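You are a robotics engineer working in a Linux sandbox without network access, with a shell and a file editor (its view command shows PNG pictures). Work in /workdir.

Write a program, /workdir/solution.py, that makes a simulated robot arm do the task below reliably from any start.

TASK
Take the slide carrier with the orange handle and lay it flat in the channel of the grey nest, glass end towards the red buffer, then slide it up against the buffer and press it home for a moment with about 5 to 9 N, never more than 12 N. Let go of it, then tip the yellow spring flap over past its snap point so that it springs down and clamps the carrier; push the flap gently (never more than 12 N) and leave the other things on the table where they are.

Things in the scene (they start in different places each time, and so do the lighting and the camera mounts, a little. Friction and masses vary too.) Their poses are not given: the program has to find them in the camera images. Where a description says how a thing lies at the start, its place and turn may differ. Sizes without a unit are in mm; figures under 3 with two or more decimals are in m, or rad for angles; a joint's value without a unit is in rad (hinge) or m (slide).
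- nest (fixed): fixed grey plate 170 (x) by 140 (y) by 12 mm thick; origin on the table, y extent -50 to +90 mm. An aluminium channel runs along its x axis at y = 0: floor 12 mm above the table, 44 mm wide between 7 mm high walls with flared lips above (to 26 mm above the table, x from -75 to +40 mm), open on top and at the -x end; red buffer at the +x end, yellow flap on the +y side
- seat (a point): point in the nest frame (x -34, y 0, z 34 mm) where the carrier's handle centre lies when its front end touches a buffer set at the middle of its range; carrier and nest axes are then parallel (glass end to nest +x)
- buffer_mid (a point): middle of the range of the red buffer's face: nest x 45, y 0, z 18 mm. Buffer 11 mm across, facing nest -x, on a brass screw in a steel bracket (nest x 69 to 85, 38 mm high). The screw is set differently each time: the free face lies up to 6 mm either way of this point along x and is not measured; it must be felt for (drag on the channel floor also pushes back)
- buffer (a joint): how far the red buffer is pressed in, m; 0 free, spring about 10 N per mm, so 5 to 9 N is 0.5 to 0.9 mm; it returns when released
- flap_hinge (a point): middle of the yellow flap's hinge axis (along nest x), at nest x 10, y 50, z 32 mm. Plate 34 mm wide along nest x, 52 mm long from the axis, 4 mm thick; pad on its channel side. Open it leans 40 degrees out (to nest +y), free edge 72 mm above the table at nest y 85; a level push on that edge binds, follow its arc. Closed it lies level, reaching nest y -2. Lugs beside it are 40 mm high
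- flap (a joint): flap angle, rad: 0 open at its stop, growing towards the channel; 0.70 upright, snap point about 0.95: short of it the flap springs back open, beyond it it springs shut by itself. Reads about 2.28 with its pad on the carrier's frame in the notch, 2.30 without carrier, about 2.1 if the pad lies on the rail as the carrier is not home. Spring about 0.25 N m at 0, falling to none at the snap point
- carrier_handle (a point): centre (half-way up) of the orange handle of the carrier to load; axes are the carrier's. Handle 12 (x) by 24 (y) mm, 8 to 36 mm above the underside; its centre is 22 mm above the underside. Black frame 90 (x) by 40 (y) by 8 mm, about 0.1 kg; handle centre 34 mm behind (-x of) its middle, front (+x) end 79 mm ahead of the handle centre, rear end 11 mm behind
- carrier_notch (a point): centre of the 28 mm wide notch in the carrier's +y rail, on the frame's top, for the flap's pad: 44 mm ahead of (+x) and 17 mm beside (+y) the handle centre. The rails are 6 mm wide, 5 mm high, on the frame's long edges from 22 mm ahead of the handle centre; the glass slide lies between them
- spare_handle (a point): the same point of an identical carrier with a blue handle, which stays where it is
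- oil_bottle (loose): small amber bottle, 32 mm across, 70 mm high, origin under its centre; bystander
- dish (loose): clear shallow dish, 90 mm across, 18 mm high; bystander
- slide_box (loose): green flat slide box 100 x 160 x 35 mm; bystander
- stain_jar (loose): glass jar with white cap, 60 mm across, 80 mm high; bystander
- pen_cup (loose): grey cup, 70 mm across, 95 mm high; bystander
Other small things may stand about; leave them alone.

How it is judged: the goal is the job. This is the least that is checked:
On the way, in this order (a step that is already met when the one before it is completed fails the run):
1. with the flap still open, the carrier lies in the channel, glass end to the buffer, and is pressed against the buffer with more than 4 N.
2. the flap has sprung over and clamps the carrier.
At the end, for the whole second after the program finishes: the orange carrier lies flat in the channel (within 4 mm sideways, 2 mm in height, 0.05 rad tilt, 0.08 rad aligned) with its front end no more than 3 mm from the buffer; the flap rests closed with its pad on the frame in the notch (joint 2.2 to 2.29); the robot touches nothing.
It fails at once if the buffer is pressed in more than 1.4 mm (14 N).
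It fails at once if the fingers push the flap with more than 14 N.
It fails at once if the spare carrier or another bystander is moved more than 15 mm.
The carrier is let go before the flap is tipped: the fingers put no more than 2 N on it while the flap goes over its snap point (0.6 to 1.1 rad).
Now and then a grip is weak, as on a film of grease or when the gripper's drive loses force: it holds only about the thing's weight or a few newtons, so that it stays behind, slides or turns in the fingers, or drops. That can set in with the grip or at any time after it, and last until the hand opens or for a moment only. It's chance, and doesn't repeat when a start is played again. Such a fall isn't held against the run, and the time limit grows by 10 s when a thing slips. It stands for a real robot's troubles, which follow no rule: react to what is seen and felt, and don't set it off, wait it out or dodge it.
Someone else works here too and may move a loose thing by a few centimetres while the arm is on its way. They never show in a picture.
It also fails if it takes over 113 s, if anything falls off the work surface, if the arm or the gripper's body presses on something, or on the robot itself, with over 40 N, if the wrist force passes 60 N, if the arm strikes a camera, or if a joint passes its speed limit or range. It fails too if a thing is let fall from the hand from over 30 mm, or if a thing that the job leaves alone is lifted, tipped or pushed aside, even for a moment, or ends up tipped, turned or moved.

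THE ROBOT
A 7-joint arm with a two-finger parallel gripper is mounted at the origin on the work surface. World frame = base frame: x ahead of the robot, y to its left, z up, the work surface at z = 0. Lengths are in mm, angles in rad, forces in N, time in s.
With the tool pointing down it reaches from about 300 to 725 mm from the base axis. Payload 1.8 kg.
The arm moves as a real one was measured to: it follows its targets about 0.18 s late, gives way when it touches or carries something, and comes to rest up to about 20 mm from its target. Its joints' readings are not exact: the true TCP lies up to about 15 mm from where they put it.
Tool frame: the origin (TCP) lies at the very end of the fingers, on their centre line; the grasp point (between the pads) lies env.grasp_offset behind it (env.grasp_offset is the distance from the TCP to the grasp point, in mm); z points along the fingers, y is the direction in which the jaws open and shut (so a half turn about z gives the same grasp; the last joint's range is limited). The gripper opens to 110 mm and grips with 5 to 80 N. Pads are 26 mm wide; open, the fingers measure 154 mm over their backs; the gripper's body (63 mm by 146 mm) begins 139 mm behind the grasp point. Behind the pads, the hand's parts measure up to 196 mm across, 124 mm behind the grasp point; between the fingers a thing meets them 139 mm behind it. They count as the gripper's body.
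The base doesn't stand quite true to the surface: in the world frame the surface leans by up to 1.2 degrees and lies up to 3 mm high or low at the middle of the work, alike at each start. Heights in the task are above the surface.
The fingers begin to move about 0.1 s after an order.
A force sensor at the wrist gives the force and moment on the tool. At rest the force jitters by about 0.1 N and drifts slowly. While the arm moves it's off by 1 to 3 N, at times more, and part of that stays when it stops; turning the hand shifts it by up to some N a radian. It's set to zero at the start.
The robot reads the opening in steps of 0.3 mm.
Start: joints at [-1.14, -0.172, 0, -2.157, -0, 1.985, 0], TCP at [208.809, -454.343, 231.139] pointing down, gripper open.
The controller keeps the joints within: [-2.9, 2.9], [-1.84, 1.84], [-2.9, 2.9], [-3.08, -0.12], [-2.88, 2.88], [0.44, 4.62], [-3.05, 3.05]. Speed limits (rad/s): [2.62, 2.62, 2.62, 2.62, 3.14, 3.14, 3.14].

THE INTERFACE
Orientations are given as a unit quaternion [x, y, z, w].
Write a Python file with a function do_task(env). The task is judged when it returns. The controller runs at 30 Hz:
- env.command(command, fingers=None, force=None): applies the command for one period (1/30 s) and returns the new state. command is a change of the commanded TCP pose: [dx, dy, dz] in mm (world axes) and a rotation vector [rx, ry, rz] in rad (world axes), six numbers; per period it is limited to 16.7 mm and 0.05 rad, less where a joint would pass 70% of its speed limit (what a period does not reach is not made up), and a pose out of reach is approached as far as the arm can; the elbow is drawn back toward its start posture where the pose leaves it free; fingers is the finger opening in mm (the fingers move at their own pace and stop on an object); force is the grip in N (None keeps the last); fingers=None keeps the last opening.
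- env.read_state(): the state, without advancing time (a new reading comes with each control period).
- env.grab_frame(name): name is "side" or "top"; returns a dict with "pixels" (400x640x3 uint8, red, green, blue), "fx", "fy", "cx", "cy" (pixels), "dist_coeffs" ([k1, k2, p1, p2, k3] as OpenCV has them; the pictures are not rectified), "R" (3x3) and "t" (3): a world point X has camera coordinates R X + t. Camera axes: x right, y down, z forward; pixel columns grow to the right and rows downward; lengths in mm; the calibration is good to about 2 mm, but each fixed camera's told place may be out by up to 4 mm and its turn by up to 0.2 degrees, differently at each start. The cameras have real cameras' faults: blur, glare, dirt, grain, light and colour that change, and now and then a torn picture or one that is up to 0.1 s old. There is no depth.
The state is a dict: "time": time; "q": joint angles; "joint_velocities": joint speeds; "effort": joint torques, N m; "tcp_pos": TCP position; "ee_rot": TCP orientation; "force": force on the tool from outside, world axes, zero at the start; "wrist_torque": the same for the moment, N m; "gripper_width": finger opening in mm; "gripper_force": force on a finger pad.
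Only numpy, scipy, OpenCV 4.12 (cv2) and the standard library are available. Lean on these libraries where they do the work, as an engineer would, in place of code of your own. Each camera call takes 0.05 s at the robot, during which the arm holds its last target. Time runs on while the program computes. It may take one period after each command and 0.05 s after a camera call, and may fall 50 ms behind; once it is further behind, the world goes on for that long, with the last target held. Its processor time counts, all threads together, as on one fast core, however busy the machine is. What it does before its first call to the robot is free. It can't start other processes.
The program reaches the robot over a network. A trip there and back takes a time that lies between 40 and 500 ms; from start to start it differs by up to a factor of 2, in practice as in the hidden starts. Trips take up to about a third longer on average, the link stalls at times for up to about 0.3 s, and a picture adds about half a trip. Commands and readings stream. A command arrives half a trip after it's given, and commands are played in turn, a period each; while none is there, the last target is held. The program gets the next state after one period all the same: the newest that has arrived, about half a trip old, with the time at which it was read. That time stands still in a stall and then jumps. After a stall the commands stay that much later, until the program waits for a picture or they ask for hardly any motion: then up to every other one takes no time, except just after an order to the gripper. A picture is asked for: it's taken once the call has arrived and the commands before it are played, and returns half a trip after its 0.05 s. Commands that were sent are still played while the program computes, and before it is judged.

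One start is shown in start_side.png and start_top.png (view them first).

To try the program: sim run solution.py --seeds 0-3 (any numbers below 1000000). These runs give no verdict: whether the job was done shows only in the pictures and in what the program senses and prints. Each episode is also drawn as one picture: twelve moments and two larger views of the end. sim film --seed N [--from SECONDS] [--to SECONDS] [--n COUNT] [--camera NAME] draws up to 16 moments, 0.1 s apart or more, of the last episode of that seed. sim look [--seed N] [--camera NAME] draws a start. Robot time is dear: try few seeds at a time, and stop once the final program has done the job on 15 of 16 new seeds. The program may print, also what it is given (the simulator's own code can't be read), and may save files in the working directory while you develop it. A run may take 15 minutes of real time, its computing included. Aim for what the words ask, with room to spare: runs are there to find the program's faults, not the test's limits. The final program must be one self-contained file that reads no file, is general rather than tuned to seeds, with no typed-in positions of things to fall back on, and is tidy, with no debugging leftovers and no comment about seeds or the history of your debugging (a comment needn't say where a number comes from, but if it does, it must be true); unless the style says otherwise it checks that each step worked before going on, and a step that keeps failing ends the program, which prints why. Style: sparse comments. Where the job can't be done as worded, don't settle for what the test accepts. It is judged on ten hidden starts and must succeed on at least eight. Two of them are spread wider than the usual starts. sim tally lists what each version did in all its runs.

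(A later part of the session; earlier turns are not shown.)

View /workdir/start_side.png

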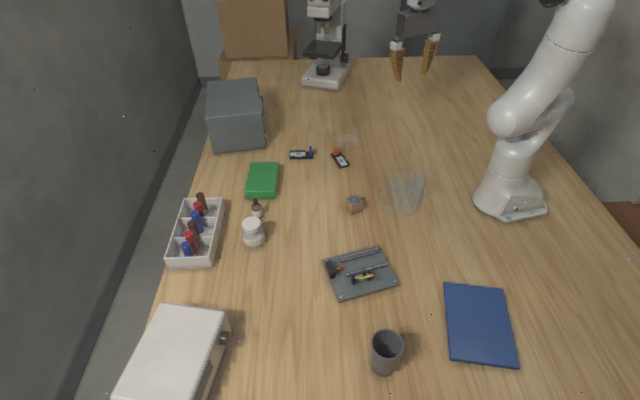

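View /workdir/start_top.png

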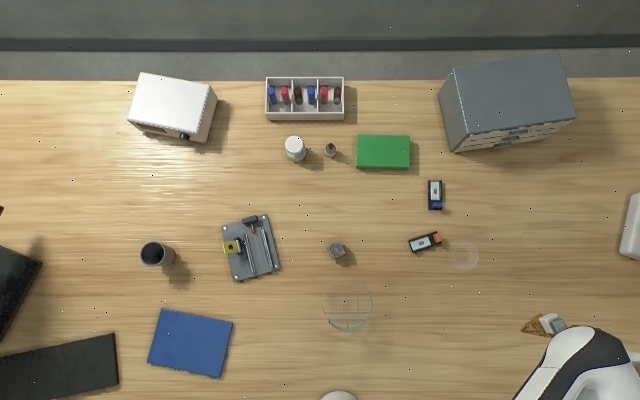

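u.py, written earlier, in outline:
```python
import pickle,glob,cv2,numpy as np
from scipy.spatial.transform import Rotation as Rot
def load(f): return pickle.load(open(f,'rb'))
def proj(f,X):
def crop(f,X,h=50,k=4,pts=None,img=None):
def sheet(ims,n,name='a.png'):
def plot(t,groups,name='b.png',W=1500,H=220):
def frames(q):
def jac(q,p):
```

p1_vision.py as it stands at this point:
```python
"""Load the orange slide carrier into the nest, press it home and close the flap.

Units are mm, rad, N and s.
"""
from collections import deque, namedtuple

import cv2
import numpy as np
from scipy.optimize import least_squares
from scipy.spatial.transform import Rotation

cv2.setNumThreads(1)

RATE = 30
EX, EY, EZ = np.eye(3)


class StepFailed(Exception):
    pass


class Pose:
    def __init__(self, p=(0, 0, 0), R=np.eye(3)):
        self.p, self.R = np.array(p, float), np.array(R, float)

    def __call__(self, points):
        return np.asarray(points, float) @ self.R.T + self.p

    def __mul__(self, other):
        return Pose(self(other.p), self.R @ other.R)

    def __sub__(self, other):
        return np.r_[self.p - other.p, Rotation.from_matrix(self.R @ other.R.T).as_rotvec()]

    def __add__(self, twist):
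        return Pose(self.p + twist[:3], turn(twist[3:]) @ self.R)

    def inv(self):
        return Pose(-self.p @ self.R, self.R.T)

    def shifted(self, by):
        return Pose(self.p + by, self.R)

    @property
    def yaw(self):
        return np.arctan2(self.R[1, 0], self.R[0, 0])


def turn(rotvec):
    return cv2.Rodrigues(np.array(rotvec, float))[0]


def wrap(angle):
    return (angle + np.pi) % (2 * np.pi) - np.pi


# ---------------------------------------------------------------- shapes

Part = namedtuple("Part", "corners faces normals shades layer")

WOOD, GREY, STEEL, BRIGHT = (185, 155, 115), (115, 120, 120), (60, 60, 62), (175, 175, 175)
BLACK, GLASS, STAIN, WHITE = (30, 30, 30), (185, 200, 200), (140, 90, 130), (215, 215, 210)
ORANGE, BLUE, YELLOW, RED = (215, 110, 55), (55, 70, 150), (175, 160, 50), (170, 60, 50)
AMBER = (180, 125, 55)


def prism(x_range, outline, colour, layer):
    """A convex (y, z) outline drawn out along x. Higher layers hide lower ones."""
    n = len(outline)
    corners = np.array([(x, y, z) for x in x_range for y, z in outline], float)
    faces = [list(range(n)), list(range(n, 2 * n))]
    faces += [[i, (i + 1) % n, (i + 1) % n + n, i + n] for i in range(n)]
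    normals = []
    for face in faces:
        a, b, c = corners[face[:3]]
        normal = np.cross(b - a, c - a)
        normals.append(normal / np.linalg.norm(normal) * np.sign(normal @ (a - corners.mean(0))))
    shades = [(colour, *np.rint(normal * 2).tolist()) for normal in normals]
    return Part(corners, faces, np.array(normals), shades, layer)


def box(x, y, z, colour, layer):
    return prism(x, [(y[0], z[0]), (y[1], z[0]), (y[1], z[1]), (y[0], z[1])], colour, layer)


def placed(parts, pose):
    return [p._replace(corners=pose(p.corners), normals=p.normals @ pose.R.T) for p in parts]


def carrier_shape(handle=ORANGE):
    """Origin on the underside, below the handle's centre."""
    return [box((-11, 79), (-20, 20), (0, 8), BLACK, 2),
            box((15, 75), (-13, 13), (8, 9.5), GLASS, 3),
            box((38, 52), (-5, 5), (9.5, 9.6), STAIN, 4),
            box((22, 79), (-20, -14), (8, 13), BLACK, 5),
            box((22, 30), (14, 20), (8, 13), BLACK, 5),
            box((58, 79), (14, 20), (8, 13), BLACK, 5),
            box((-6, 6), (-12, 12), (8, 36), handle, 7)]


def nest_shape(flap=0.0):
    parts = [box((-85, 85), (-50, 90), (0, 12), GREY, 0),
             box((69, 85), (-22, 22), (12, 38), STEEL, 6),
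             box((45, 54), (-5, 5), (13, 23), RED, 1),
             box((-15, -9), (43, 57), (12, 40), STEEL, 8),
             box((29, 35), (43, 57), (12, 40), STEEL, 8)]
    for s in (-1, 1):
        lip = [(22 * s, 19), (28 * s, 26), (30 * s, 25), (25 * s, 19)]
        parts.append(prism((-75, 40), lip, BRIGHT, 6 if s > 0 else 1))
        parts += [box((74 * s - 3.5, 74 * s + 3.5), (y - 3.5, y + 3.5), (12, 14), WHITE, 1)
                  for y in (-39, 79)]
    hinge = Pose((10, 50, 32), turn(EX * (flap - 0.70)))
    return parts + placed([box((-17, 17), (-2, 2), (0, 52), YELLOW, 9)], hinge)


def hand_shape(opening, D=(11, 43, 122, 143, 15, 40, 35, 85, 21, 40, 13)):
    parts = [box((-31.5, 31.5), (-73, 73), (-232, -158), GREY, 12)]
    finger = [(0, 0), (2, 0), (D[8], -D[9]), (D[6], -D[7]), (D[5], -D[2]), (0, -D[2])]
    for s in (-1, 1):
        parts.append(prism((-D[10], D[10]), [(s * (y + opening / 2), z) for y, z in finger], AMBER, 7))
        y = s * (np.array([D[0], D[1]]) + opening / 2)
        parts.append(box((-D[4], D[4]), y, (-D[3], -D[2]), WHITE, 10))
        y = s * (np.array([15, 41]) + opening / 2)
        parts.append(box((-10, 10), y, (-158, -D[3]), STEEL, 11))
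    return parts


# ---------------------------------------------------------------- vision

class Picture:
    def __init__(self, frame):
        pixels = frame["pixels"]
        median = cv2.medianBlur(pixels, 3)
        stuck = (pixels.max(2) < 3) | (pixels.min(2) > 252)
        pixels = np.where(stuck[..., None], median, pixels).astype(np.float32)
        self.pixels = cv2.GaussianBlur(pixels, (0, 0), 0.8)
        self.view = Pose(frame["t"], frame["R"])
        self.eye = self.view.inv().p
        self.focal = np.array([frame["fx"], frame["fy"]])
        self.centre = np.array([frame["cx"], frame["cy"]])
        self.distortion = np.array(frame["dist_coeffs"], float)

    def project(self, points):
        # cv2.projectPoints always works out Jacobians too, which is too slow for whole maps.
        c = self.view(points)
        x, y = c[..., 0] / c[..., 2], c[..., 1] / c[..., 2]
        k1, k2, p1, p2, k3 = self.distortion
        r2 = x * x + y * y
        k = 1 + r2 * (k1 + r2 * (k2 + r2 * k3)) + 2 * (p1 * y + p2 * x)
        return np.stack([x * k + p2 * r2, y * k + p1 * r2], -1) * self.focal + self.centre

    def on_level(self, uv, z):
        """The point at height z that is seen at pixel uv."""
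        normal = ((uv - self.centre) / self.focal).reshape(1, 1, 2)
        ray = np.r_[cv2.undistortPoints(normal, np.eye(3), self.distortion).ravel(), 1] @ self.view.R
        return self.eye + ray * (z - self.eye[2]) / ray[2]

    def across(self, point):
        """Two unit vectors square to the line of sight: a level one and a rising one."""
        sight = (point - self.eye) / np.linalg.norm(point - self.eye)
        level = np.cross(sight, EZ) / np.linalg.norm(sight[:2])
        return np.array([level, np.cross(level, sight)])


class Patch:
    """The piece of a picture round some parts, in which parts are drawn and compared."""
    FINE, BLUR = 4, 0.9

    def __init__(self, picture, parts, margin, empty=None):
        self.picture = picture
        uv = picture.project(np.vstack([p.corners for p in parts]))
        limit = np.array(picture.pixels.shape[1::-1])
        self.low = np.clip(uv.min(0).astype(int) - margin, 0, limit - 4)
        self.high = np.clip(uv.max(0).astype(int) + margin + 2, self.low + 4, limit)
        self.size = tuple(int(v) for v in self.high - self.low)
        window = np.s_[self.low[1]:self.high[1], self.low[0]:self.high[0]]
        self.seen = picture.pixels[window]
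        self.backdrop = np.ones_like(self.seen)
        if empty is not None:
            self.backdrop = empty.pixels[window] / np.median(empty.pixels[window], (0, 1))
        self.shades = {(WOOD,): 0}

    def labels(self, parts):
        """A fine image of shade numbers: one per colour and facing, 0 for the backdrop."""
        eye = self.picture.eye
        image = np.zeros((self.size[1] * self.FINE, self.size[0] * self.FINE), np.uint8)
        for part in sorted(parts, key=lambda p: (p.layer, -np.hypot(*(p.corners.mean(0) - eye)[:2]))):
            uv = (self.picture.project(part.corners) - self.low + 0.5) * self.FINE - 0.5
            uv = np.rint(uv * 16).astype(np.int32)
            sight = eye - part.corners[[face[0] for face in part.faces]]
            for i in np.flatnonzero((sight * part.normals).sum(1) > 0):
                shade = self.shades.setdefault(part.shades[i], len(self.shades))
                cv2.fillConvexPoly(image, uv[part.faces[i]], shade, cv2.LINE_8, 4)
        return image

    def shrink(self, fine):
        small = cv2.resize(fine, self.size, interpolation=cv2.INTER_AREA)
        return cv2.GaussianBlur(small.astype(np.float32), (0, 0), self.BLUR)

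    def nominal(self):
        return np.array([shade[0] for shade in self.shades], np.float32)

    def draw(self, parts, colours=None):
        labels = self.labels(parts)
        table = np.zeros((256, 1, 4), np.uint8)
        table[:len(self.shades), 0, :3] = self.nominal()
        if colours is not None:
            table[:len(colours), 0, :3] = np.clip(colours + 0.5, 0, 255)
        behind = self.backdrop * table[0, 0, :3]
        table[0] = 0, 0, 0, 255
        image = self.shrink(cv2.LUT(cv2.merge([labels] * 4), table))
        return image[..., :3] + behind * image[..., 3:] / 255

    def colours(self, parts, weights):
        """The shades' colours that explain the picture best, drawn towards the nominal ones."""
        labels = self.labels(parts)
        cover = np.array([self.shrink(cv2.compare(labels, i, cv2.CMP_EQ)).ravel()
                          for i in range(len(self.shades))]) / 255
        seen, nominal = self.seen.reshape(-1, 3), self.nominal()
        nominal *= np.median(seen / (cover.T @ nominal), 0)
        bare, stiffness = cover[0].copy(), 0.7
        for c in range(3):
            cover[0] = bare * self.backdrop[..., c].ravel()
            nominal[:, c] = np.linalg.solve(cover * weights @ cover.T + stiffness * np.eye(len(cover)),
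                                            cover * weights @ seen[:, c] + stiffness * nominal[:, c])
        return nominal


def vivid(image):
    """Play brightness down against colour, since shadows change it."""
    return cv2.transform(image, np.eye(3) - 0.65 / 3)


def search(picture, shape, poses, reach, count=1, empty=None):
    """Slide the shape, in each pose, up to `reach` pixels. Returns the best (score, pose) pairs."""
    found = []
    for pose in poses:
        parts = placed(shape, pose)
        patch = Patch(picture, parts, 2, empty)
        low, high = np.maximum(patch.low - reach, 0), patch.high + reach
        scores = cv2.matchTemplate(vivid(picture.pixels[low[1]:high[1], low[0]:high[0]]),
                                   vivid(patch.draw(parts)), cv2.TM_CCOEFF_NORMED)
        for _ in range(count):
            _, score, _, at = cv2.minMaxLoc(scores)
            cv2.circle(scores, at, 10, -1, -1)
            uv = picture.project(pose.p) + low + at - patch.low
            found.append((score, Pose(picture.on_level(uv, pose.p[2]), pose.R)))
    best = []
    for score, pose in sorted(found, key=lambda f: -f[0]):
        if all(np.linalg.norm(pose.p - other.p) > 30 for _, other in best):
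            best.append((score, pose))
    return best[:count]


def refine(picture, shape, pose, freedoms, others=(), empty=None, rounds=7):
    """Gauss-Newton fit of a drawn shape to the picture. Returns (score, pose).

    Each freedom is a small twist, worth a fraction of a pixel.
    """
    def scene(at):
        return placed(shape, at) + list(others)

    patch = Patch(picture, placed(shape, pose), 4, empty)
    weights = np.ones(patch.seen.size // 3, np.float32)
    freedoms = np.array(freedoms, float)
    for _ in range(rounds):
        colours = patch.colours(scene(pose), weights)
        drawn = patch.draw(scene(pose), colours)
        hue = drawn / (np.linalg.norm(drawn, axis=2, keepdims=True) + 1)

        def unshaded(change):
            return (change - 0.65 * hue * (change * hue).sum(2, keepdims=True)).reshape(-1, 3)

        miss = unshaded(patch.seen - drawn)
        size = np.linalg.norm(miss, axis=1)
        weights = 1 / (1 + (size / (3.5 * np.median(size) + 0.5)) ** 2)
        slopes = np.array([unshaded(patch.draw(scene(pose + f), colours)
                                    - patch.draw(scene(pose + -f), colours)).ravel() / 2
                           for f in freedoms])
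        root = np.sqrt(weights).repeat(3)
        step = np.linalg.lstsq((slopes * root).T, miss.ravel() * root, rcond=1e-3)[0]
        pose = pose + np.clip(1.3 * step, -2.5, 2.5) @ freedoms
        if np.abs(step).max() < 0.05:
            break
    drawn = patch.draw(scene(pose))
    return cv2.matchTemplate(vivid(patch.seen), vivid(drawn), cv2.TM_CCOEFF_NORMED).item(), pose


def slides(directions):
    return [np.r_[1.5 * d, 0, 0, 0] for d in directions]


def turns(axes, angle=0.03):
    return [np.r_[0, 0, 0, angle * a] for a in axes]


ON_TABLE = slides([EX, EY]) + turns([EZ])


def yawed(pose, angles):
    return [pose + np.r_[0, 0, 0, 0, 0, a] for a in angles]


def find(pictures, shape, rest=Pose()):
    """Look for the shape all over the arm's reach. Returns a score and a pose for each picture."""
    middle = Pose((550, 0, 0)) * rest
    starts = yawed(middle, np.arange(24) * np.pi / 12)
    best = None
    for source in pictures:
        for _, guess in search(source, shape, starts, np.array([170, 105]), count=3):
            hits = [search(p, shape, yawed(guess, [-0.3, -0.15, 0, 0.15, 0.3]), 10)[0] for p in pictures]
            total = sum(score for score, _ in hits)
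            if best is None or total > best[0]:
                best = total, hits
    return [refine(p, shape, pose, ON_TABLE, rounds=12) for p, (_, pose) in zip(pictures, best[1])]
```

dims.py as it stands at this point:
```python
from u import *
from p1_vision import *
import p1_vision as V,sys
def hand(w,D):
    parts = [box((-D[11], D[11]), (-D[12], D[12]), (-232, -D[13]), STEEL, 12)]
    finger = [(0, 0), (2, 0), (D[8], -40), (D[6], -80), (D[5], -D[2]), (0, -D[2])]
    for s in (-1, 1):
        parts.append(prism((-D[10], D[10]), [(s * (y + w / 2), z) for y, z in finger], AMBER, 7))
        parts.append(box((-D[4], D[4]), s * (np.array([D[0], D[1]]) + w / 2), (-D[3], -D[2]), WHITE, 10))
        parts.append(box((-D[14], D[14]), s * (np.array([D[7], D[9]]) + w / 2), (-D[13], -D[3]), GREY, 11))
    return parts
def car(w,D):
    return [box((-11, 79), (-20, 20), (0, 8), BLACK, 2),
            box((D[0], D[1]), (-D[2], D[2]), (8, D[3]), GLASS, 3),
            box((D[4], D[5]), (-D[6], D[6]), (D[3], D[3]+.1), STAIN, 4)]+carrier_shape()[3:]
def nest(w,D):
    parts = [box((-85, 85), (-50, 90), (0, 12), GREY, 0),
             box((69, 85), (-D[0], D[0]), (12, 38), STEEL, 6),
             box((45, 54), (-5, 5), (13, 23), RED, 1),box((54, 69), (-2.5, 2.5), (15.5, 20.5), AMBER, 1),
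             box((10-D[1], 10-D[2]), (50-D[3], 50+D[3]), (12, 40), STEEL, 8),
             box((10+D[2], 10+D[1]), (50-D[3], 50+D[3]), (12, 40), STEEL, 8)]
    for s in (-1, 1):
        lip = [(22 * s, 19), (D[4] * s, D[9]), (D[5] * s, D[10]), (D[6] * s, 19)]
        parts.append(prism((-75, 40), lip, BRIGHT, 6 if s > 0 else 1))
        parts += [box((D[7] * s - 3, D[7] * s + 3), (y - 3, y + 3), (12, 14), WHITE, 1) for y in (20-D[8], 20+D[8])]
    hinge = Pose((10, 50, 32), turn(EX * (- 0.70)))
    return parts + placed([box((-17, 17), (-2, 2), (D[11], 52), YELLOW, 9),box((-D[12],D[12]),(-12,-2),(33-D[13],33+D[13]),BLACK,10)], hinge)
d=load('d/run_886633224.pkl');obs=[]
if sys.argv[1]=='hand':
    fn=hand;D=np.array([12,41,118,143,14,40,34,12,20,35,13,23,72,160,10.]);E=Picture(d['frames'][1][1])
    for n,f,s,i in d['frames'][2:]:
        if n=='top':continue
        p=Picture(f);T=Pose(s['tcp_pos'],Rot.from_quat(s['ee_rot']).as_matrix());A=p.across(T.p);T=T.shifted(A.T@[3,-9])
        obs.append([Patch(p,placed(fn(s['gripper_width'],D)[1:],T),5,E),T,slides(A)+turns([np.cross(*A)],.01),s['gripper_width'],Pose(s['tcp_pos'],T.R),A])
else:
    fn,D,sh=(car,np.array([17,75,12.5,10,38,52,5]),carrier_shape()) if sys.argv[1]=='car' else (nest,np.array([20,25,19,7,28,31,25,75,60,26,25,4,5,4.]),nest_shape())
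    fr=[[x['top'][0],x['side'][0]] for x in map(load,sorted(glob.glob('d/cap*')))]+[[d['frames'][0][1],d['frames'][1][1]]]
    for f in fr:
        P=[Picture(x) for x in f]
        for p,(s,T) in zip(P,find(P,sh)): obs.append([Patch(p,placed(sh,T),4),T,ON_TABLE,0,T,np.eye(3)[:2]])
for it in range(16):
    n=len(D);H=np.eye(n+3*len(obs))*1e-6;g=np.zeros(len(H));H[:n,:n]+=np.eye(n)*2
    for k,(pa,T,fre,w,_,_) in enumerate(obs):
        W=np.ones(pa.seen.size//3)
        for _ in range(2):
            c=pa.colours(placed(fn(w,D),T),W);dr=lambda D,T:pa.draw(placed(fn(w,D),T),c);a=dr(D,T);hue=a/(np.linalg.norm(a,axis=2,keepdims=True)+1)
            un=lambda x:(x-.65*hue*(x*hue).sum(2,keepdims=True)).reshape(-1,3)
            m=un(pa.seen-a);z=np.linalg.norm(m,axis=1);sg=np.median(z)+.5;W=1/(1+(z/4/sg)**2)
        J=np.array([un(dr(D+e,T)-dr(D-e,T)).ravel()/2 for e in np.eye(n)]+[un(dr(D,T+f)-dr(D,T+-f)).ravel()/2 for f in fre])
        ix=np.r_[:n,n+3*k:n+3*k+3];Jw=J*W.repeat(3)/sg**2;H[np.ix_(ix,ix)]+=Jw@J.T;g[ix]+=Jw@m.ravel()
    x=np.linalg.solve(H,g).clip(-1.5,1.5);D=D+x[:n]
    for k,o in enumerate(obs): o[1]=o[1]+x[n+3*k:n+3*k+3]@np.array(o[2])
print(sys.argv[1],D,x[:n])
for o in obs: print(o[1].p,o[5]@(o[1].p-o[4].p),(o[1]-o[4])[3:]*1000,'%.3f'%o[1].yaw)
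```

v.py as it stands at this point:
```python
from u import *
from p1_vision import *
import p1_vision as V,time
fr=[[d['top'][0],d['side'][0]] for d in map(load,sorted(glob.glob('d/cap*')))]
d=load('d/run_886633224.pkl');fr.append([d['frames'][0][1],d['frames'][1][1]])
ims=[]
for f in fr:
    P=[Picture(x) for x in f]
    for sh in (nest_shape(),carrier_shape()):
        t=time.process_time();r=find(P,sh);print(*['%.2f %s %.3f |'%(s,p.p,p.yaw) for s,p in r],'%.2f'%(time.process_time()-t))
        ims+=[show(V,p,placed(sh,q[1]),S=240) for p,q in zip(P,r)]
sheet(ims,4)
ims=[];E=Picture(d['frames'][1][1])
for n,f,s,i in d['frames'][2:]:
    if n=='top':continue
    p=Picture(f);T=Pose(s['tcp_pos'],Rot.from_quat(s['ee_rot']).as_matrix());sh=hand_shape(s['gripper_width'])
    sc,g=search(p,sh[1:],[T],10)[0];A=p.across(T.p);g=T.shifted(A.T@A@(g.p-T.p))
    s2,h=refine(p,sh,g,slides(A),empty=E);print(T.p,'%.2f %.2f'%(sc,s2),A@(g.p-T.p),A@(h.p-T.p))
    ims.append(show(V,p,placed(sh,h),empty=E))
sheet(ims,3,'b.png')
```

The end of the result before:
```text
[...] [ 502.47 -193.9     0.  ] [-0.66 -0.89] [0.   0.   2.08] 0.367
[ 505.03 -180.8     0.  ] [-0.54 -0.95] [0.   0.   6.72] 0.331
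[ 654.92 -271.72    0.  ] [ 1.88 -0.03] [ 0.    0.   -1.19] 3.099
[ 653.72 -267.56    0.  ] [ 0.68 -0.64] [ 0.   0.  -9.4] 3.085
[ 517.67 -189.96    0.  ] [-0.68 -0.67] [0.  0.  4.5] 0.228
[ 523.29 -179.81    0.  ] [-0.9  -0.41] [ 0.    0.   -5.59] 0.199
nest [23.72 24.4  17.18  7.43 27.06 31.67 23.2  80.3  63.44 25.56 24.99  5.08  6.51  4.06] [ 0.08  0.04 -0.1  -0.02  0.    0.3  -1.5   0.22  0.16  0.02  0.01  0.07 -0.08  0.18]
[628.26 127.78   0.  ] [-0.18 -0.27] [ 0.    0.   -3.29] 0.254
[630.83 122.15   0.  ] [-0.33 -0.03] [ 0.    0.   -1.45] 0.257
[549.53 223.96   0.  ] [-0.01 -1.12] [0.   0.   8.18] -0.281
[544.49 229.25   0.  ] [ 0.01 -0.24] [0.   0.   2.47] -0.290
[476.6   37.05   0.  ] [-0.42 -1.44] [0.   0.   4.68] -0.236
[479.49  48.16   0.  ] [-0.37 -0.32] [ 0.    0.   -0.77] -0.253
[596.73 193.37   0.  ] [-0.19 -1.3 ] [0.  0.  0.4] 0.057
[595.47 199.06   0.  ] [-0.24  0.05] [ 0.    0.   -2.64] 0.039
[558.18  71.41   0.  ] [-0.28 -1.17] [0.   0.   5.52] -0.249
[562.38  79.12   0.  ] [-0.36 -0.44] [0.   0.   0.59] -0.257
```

```bash
cd /workdir; python3 - <<'E'
s=open('p1_vision.py').read()
a=s.index("def hand_shape");b=s.index("# ---------------------------------------------------------------- vision")
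s=s[:a]+'''def hand_shape(opening):
    parts = [box((-23.5, 23.5), (-73, 73), (-225, -158), BODY, 12)]
    finger = [(0, 0), (4, 0), (21, -40), (35, -75), (40, -119), (0, -119)]
    for s in (-1, 1):
        jaw = [prism((-12.5, 12.5), [(s * y, z) for y, z in finger], AMBER, 7),
               box((-13.5, 13.5), (12 * s, 41.3 * s), (-143.4, -119), WHITE, 10),
               box((-11, 11), (7 * s, 34.5 * s), (-158, -143.4), GREY, 11)]
        parts += placed(jaw, Pose(EY * s * opening / 2))
    return parts


'''+s[b:]
s=s.replace("AMBER = (180, 125, 55)","AMBER, BODY = (170, 120, 55), (105, 100, 95)")
s=s.replace("box((15, 75), (-13, 13), (8, 9.5), GLASS","box((20, 76), (-14, 14), (8, 9), GLASS").replace("box((38, 52), (-5, 5), (9.5, 9.6)","box((38.5, 53.5), (-4.5, 4.5), (9, 9.1)")
s=s.replace("(-22, 22), (12, 38)","(-24, 24), (12, 38)").replace("(-15, -9)","(-14.5, -7.5)").replace("(29, 35)","(27.5, 34.5)").replace("(28 * s, 26), (30 * s, 25), (25 * s, 19)","(27 * s, 25.5), (31.5 * s, 25), (24 * s, 19)").replace("(74 * s - 3.5, 74 * s + 3.5), (y - 3.5, y + 3.5)","(80 * s - 3, 80 * s + 3), (y - 3, y + 3)").replace("(-39, 79)","(-43, 83)")
s=s.replace("""        parts += [box((80 * s - 3, 80 * s + 3), (y - 3, y + 3), (12, 14), WHITE, 1)
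                  for y in (-43, 83)]
""","")
s=s.replace("RED, 1),","RED, 1),\n             box((54, 69), (-2.5, 2.5), (15.5, 20.5), AMBER, 1),").replace("(0, 52), YELLOW","(4, 52), YELLOW")
open('p1_vision.py','w').write(s)
E
cat > v.py <<'E'
from u import *
from p1_vision import *
d=load('d/run_886633224.pkl');E=Picture(d['frames'][1][1]);obs=[]
def fk(q):
    T=frames(q)[-1];return Pose(T[:3,3],T[:3,:3])*Pose((0,0,348.3))
for n,f,s,i in d['frames'][2:]:
    if n=='top':continue
    p=Picture(f);T=fk(s['q']);sh=hand_shape(s['gripper_width']);obs.append((Patch(p,placed(sh,T),8,E),s['q'],sh,f))
st=np.r_[[.002]*4,.004,.004,.02,1,1,1,.001,.001,.001,.005,.005];sg=np.r_[[.01]*7,2,2,2,.002,.002,.002,1e-5,1e-5]
def pose(x,q): return Pose(x[7:10])*Pose(E.eye,turn(x[10:13]))*Pose(-E.eye)*fk(q+x[:7])*Pose(R=turn([x[13],x[14],0]))
x=np.zeros(15);x[9]=-9
for it in range(16):
    H=np.diag((st/sg)**2)*10;g=-H@(x/st)
    for pa,q,sh,_ in obs:
        W=np.ones(pa.seen.size//3)
        for _ in range(2):
            c=pa.colours(placed(sh,pose(x,q)),W);dr=lambda x:pa.draw(placed(sh,pose(x,q)),c);m=vivid(pa.seen-dr(x)).reshape(-1,3);z=np.linalg.norm(m,axis=1);s=np.median(z)+.5;W=1/(1+(z/4/s)**2)
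        J=np.array([vivid(dr(x+e)-dr(x-e)).ravel()/2 for e in np.diag(st)]);Jw=J*W.repeat(3)/s**2;H+=Jw@J.T;g+=Jw@m.ravel()
    x+=np.linalg.solve(H,g)*st
print(x[:7]*1000,x[7:10],x[10:]*1000)
ims=[]
for pa,q,sh,f in obs:
    T=pose(x,q);A=pa.picture.across(T.p);c=Pose((0,0,-120));sh2=placed(sh,c.inv())
    sc,h=refine(pa.picture,sh2,T*c,slides(A)+turns(np.eye(3),.015),empty=E,rounds=15)
    print((T-fk(q))*[1,1,1,1e3,1e3,1e3],A@(h.p-(T*c).p),(h-T)[3:]*1000)
    ims.append(crop(f,T([0,0,-70]),62,4,np.vstack([p.corners for p in placed(sh,T)])))
sheet(ims[4:12],4)
E
export OMP_NUM_THREADS=1; python3 v.py
```

View /workdir/a.png

```text
[  7.13   1.27  -0.77 -17.41   3.52  -8.36 -16.35] [2.65 2.7  4.36] [ 1.35  0.06  2.37 -0.    0.  ]
[-2.74 12.33 -6.48 16.45 22.49 23.59] [-0.89 11.25] [-143.61   -7.69   -2.97]
[-3.86 12.89 -5.98 16.17 22.68 23.27] [-1.28 11.77] [-138.82    1.42   13.22]
[-3.87 12.8  -5.99 16.18 22.85 22.97] [-0.2 -1.3] [37.4  -8.67 -1.93]
[-3.87 12.79 -5.99 16.18 22.85 22.97] [ 0.21 -1.25] [43.86 -3.92  8.23]
[-5.87 10.26 -6.35  8.33 26.31 23.65] [ 0.69 -0.9 ] [ 9.93 -6.91 -3.83]
[-8.33  4.82 -5.69 -2.77 27.01 23.47] [ 0.17 -0.3 ] [-19.81  -0.09 -14.42]
[ -3.97   4.11  -4.83 -15.07  21.87  27.38] [0.47 4.16] [-49.03   6.03 -13.75]
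[ -3.9    4.04  -4.83 -14.81  22.08  26.99] [0.08 5.53] [-59.26   5.5   -6.09]
[ -3.73   3.8   -4.74 -14.24  22.51  26.09] [ 0.01 -0.75] [24.05  4.33  4.24]
[-5.2   5.17 -7.33 -6.57 15.01 26.46] [-0.56 -0.29] [ -0.57 -93.36 184.82]
[-5.2   5.15 -7.33 -6.59 15.   26.46] [-0.59 -0.35] [ 18.44 -69.16 126.89]
[-5.25  5.27 -7.68 -6.91 14.3  26.18] [2.03 5.83] [-88.5   24.12 -29.82]
[ 2.42 16.54 -6.04 25.29 11.49 21.4 ] [0.08 0.26] [-17.63   3.94 -36.16]
[ 2.4  17.25 -5.77 25.31 11.95 22.27] [-0.09 -0.76] [44.3   2.4  42.27]
```

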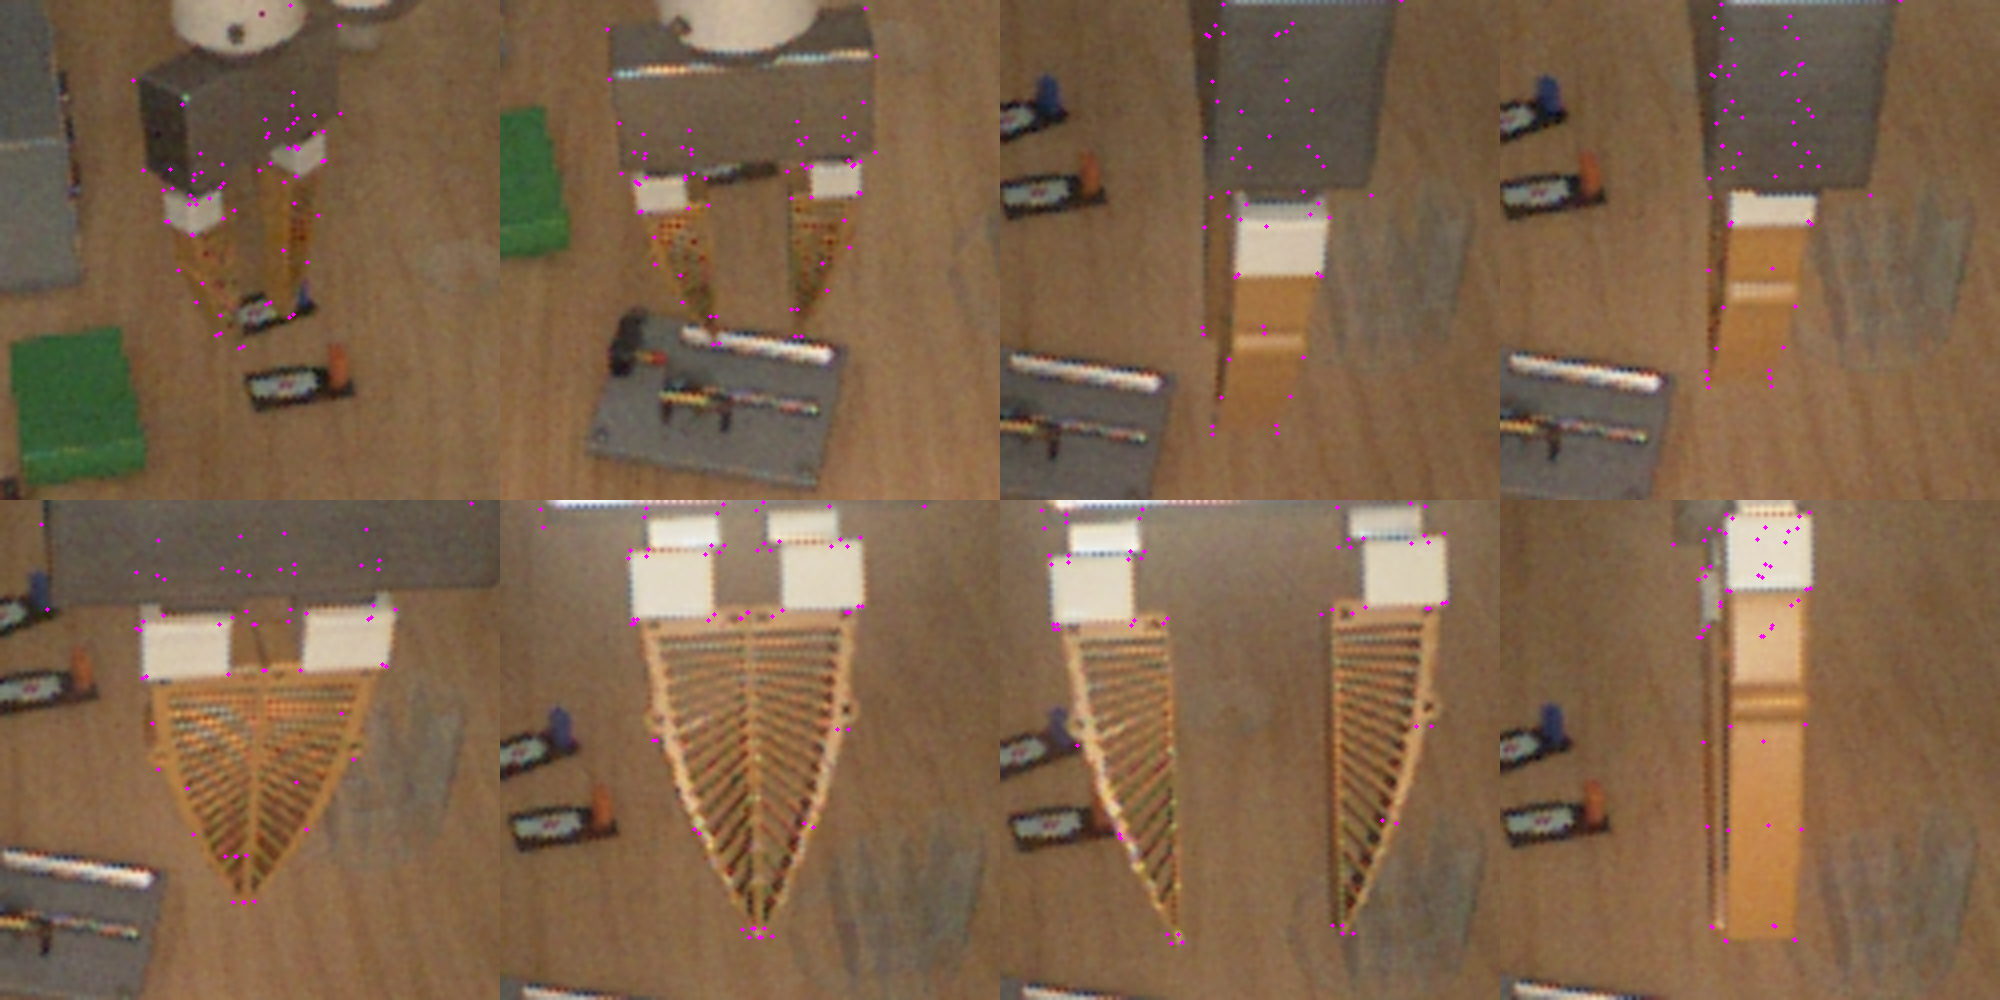

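```bash
cd /workdir; cat > p2_arm.py <<'E'


# ---------------------------------------------------------------- calibration

LINKS = [(0, 333, 0), (0, 0, -1), (0, 316, 1), (82.5, 0, 1), (-82.5, 384, -1), (0, 0, 1), (88, 0, 1)]
LINK_POSES = [Pose(a * EX, turn(EX * twist * np.pi / 2)) * Pose(d * EZ) for a, d, twist in LINKS]
FLANGE, TOOL = Pose(107 * EZ), Pose(348.3 * EZ)
KNUCKLES = Pose(-120 * EZ)


def joint_poses(q):
    poses = [Pose()]
    for link, angle in zip(LINK_POSES, q):
        poses.append(poses[-1] * Pose(link.p, link.R @ turn(EZ * angle)))
    return poses[1:]


def jacobian(joints, point):
    axes = np.array([j.R[:, 2] for j in joints])
    return np.vstack([np.cross(axes, point - np.array([j.p for j in joints])).T, axes.T])


class Survey:
    """Ties arm and cameras to the table frame, in which the surface is z = 0.

    The unknowns are the joints' offsets, the base's lean and the cameras' errors.
    """
    SPREAD = np.r_[[0.008] * 7, 6, 0.012, 0.012, ([2.5] * 3 + [0.002] * 3) * 2]
    CAMERA = {"side": slice(10, 16), "top": slice(16, 22)}

    def __init__(self):
        self.errors = np.zeros(len(self.SPREAD))
        self.told = {}
        self.evidence = []

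    def base(self):
        return Pose(self.errors[7] * EZ, turn(np.r_[self.errors[8:10], 0]))

    def hand(self, q):
        return self.base() * joint_poses(q + self.errors[:7])[-1] * TOOL

    def camera(self, name):
        return self.base() * (self.told[name] + self.errors[self.CAMERA[name]])

    def lying(self, picture, pose):
        """A function giving the pose of a thing seen lying flat, by the newest calibration."""
        seen, z = picture.view * pose, pose.p[2]

        def now():
            camera = self.camera(picture.name)
            ray = camera.R @ seen.p
            return Pose(camera.p + ray * (z - camera.p[2]) / ray[2], turn(EZ * pose.yaw))
        return now

    def saw_twice(self, one, other):
        self.evidence.append(lambda: (one().p - other().p)[:2] / 1.0)

    def saw_hand(self, q, picture, knuckles):
        seen, axes = picture.view * knuckles, picture.across(knuckles.p)

        def miss():
            d = self.camera(picture.name) * seen - self.hand(q) * KNUCKLES
            return np.r_[axes @ d[:3] / 0.7, np.cross(*axes) @ d[3:] / 0.009]
        self.evidence.append(miss)

    def touched(self, q, z, spread):
        self.evidence.append(lambda: [(self.hand(q).p[2] - z) / spread])

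    def solve(self):
        def misses(x):
            self.errors = x * self.SPREAD
            miss = np.concatenate([e() for e in self.evidence])
            return np.r_[x, self.base()((550, 0, 0))[2] / 2, miss / (1 + miss ** 2 / 9) ** 0.25]
        fit = least_squares(misses, self.errors / self.SPREAD, method="lm", ftol=1e-2)
        self.errors = fit.x * self.SPREAD


# ---------------------------------------------------------------- arm

class Arm:
    """Makes the true hand follow a path in the table frame.

    Joint friction and wanted forces are fed forward through the arm's stiffness;
    what remains is trimmed from the delayed readings.
    """
    JOINT_SPRINGS = np.diag([40, 30, 50, 25, 35, 25, 10]) * 1e3
    FLANGE_SPRINGS = np.diag([0.4] * 3 + [15e3] * 3)
    FRICTION = 0.8 * np.array([750, 1200, 650, 1050, 300, 530, 480])
    REVERSAL = np.array([1, 0.8, 1, 1, 2, 2, 3]) * 1e-3
    ELBOW_PULL = 0.011
    TRIM_GAIN = 0.12
    LEVER = np.array([1, 1, 1, 150, 150, 150])

    def __init__(self, env, survey):
        self.env, self.survey = env, survey
        self.state = env.read_state()
        self.rest = np.array(self.state["q"])
        self.path = self.sent = self.reading()
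        self.trim, self.skew, self.direction = np.zeros(6), np.zeros(6), np.zeros(7)
        self.past = deque([(self.path, self.trim)] * 60, 60)
        self.forces = deque([self.state["force"]], 30)
        self.zero = np.zeros(3)
        self.lag = 14

    def reading(self):
        return Pose(self.state["tcp_pos"], Rotation.from_quat(self.state["ee_rot"]).as_matrix())

    def hand(self):
        return self.survey.hand(self.state["q"])

    def force(self, samples=3):
        return np.mean(list(self.forces)[-samples:], 0) - self.zero

    def tare(self):
        self.zero = self.zero + self.force(12)

    def step(self, path=None, push=(0, 0, 0), soft=(), **gripper):
        """One period. Errors along the `soft` directions are left alone."""
        path = path or self.path
        reading, hand = self.reading(), self.hand()
        before = self.path + (self.trim + self.skew)
        self.skew = self.skew + 0.25 * (reading - hand - self.skew)

        window = [self.past[-i] for i in range(self.lag - 2, self.lag + 8, 2)]
        error = min((p - hand for p, _ in window), key=lambda e: np.linalg.norm(e * self.LEVER))
        travel = np.linalg.norm((window[0][0] - window[-1][0]) * self.LEVER)
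        change = error + self.past[-self.lag][1] - self.trim - self.skew
        for axis in soft:
            change[:3] -= axis * (axis @ change[:3])
        change = np.clip(change, -6 / self.LEVER, 6 / self.LEVER)
        self.trim = self.trim + self.TRIM_GAIN * change / (1 + (travel / 20) ** 2)
        aim = path + (self.trim + self.skew)

        joints = joint_poses(self.state["q"])
        tip, flange = jacobian(joints, reading.p), jacobian(joints, (joints[-1] * FLANGE).p)
        drift = self.ELBOW_PULL * (self.rest - self.state["q"])
        motion = drift + np.linalg.pinv(tip) @ (aim - before - tip @ drift)
        self.direction = np.clip(self.direction + motion / self.REVERSAL, -1, 1)
        springs = self.JOINT_SPRINGS + flange.T @ self.FLANGE_SPRINGS @ flange
        lead = tip @ np.linalg.solve(springs, self.FRICTION * self.direction + tip[:3].T @ push)

        command = aim + lead - self.sent
        command /= max(1, np.linalg.norm(command[:3]) / 16, np.linalg.norm(command[3:]) / 0.048)
        self.sent, self.path = self.sent + command, path
        self.past.append((path, self.trim + self.skew))
        stamp, self.state = self.state["time"], self.env.command(command, **gripper)
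        self.fresh = self.state["time"] > stamp
        if self.fresh:
            self.forces.append(self.state["force"])

    def hold(self, periods, **options):
        for _ in range(periods):
            self.step(**options)

    def wrist_angle(self, pose):
        """Roughly the last joint's angle with the tool pointing down in this pose."""
        return wrap(np.arctan2(pose.p[1], pose.p[0]) - pose.yaw)

    def move(self, goal, speed=220, watch=None):
        start = self.path
        spin = wrap(goal.yaw - start.yaw)
        spin -= 2 * np.pi * np.rint((self.wrist_angle(goal) - self.state["q"][6] + spin) / (2 * np.pi))
        rest = goal + np.r_[0, 0, 0, 0, 0, -spin] - start
        length = np.linalg.norm(rest[:3])
        seconds = max(length / speed, np.sqrt(length) / 14, (abs(spin) + np.linalg.norm(rest[3:])) / 0.85)
        for t in np.linspace(0, np.pi, int(seconds * RATE) + 3)[1:]:
            share = (1 - np.cos(t)) / 2
            self.step(start + share * rest + np.r_[0, 0, 0, 0, 0, share * spin])
            if watch:
                watch()

    def settle(self, tolerance=1.2, patience=2.0, watch=None):
        good = 0
        for i in range(self.lag + int(patience * RATE)):
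            self.step()
            if watch:
                watch()
            error = (self.path - self.hand()) * [1, 1, 1, 90, 90, 90]
            good = good + 1 if np.abs(error).max() < tolerance else 0
            if good >= 4 and i >= self.lag:
                return
        if np.abs(error).max() > 8:
            raise StepFailed("the arm does not get to its target")
E
cat > rep.py <<'E'
from u import *
exec(open('p1_vision.py').read()+open('p2_arm.py').read())
class Env:
    def __init__(s,delay,fs=1):
        s.q=np.array([-1.14,-.172,0,-2.157,0,1.985,0]);s.q0=s.q.copy();s.qd=s.q.copy();s.v=np.zeros(7);s.t=0
        s.f=fs*np.array([.75,1.2,.65,1.05,.3,.53,.48]);s.buf=deque([s.st()]*delay,delay)
    def st(s):
        T=joint_poses(s.q)[-1]*TOOL
        return dict(time=s.t,q=s.q.copy(),tcp_pos=T.p,ee_rot=Rot.from_matrix(T.R).as_quat(),force=np.zeros(3))
    def read_state(s): return s.buf[0]
    def command(s,c,**k):
        j=joint_poses(s.qd);J=jacobian(j,(j[-1]*TOOL).p);n=.011*(s.q0-s.qd);s.qd=s.qd+n+np.linalg.pinv(J)@(c-J@n)
        j=joint_poses(s.q);J=jacobian(j,(j[-1]*FLANGE).p);J[:3]/=1e3;M=np.diag([.25]*4+[.1]*3)
        for k,m in ((2,4),(3,3),(4,3),(6,2.5)):
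            A=jacobian(j,j[k].p if k<6 else (j[-1]*FLANGE).p)[:3]/1e3*(np.arange(7)<=k);M+=m*A.T@A
        K=np.diag([40,30,50,25,35,25,10])+J.T@np.diag([400]*3+[15]*3)@J;D=np.diag([4,6,5,5,3,2,1])+J.T@np.diag([37]*3+[2]*3)@J
        for _ in range(4):
            h=1/120;A=M+h*D;b=M@s.v+h*(K@(s.qd-s.q)+[0,.5,0,-.4,0,0,0])
            for _ in range(8):
                for i in range(7):
                    r=b[i]-A[i]@s.v+A[i,i]*s.v[i];s.v[i]=np.sign(r)*max(abs(r)-h*s.f[i],0)/A[i,i]
            s.q=s.q+h*s.v
        s.t+=1/30;s.buf.append(s.st());return s.buf[0]
def down(p,y): return Pose(p,turn(EZ*y)@turn(EX*np.pi))
G=[]
for delay,fs in ((7,1),(13,1),(10,.8),(10,1.25)):
    a=Arm(Env(delay,fs),Survey());a.lag=delay+4;log=[]
    w=lambda:log.append(((a.hand()-a.past[-a.lag][0])*[1,1,1,100,100,100]).clip(-8,8))
    def hold(n):
        for _ in range(n): a.step();w()
    a.move(down((550,-200,70),-1.5),watch=w);hold(90)
    a.move(down((550,-200,20),-1.5),15,watch=w);hold(60)
    a.move(down((553,-197,20),-1.5),15,watch=w);hold(60)
    a.move(down((550,150,80),-1.2),watch=w);hold(90)
    a.move(down((580,150,80),-1.2),10,watch=w);hold(60)
    G.append((str((delay,fs)),log))
plot(np.arange(len(log))/30,G,H=260)
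E
OMP_NUM_THREADS=1 python3 rep.py
```

View /workdir/b.png

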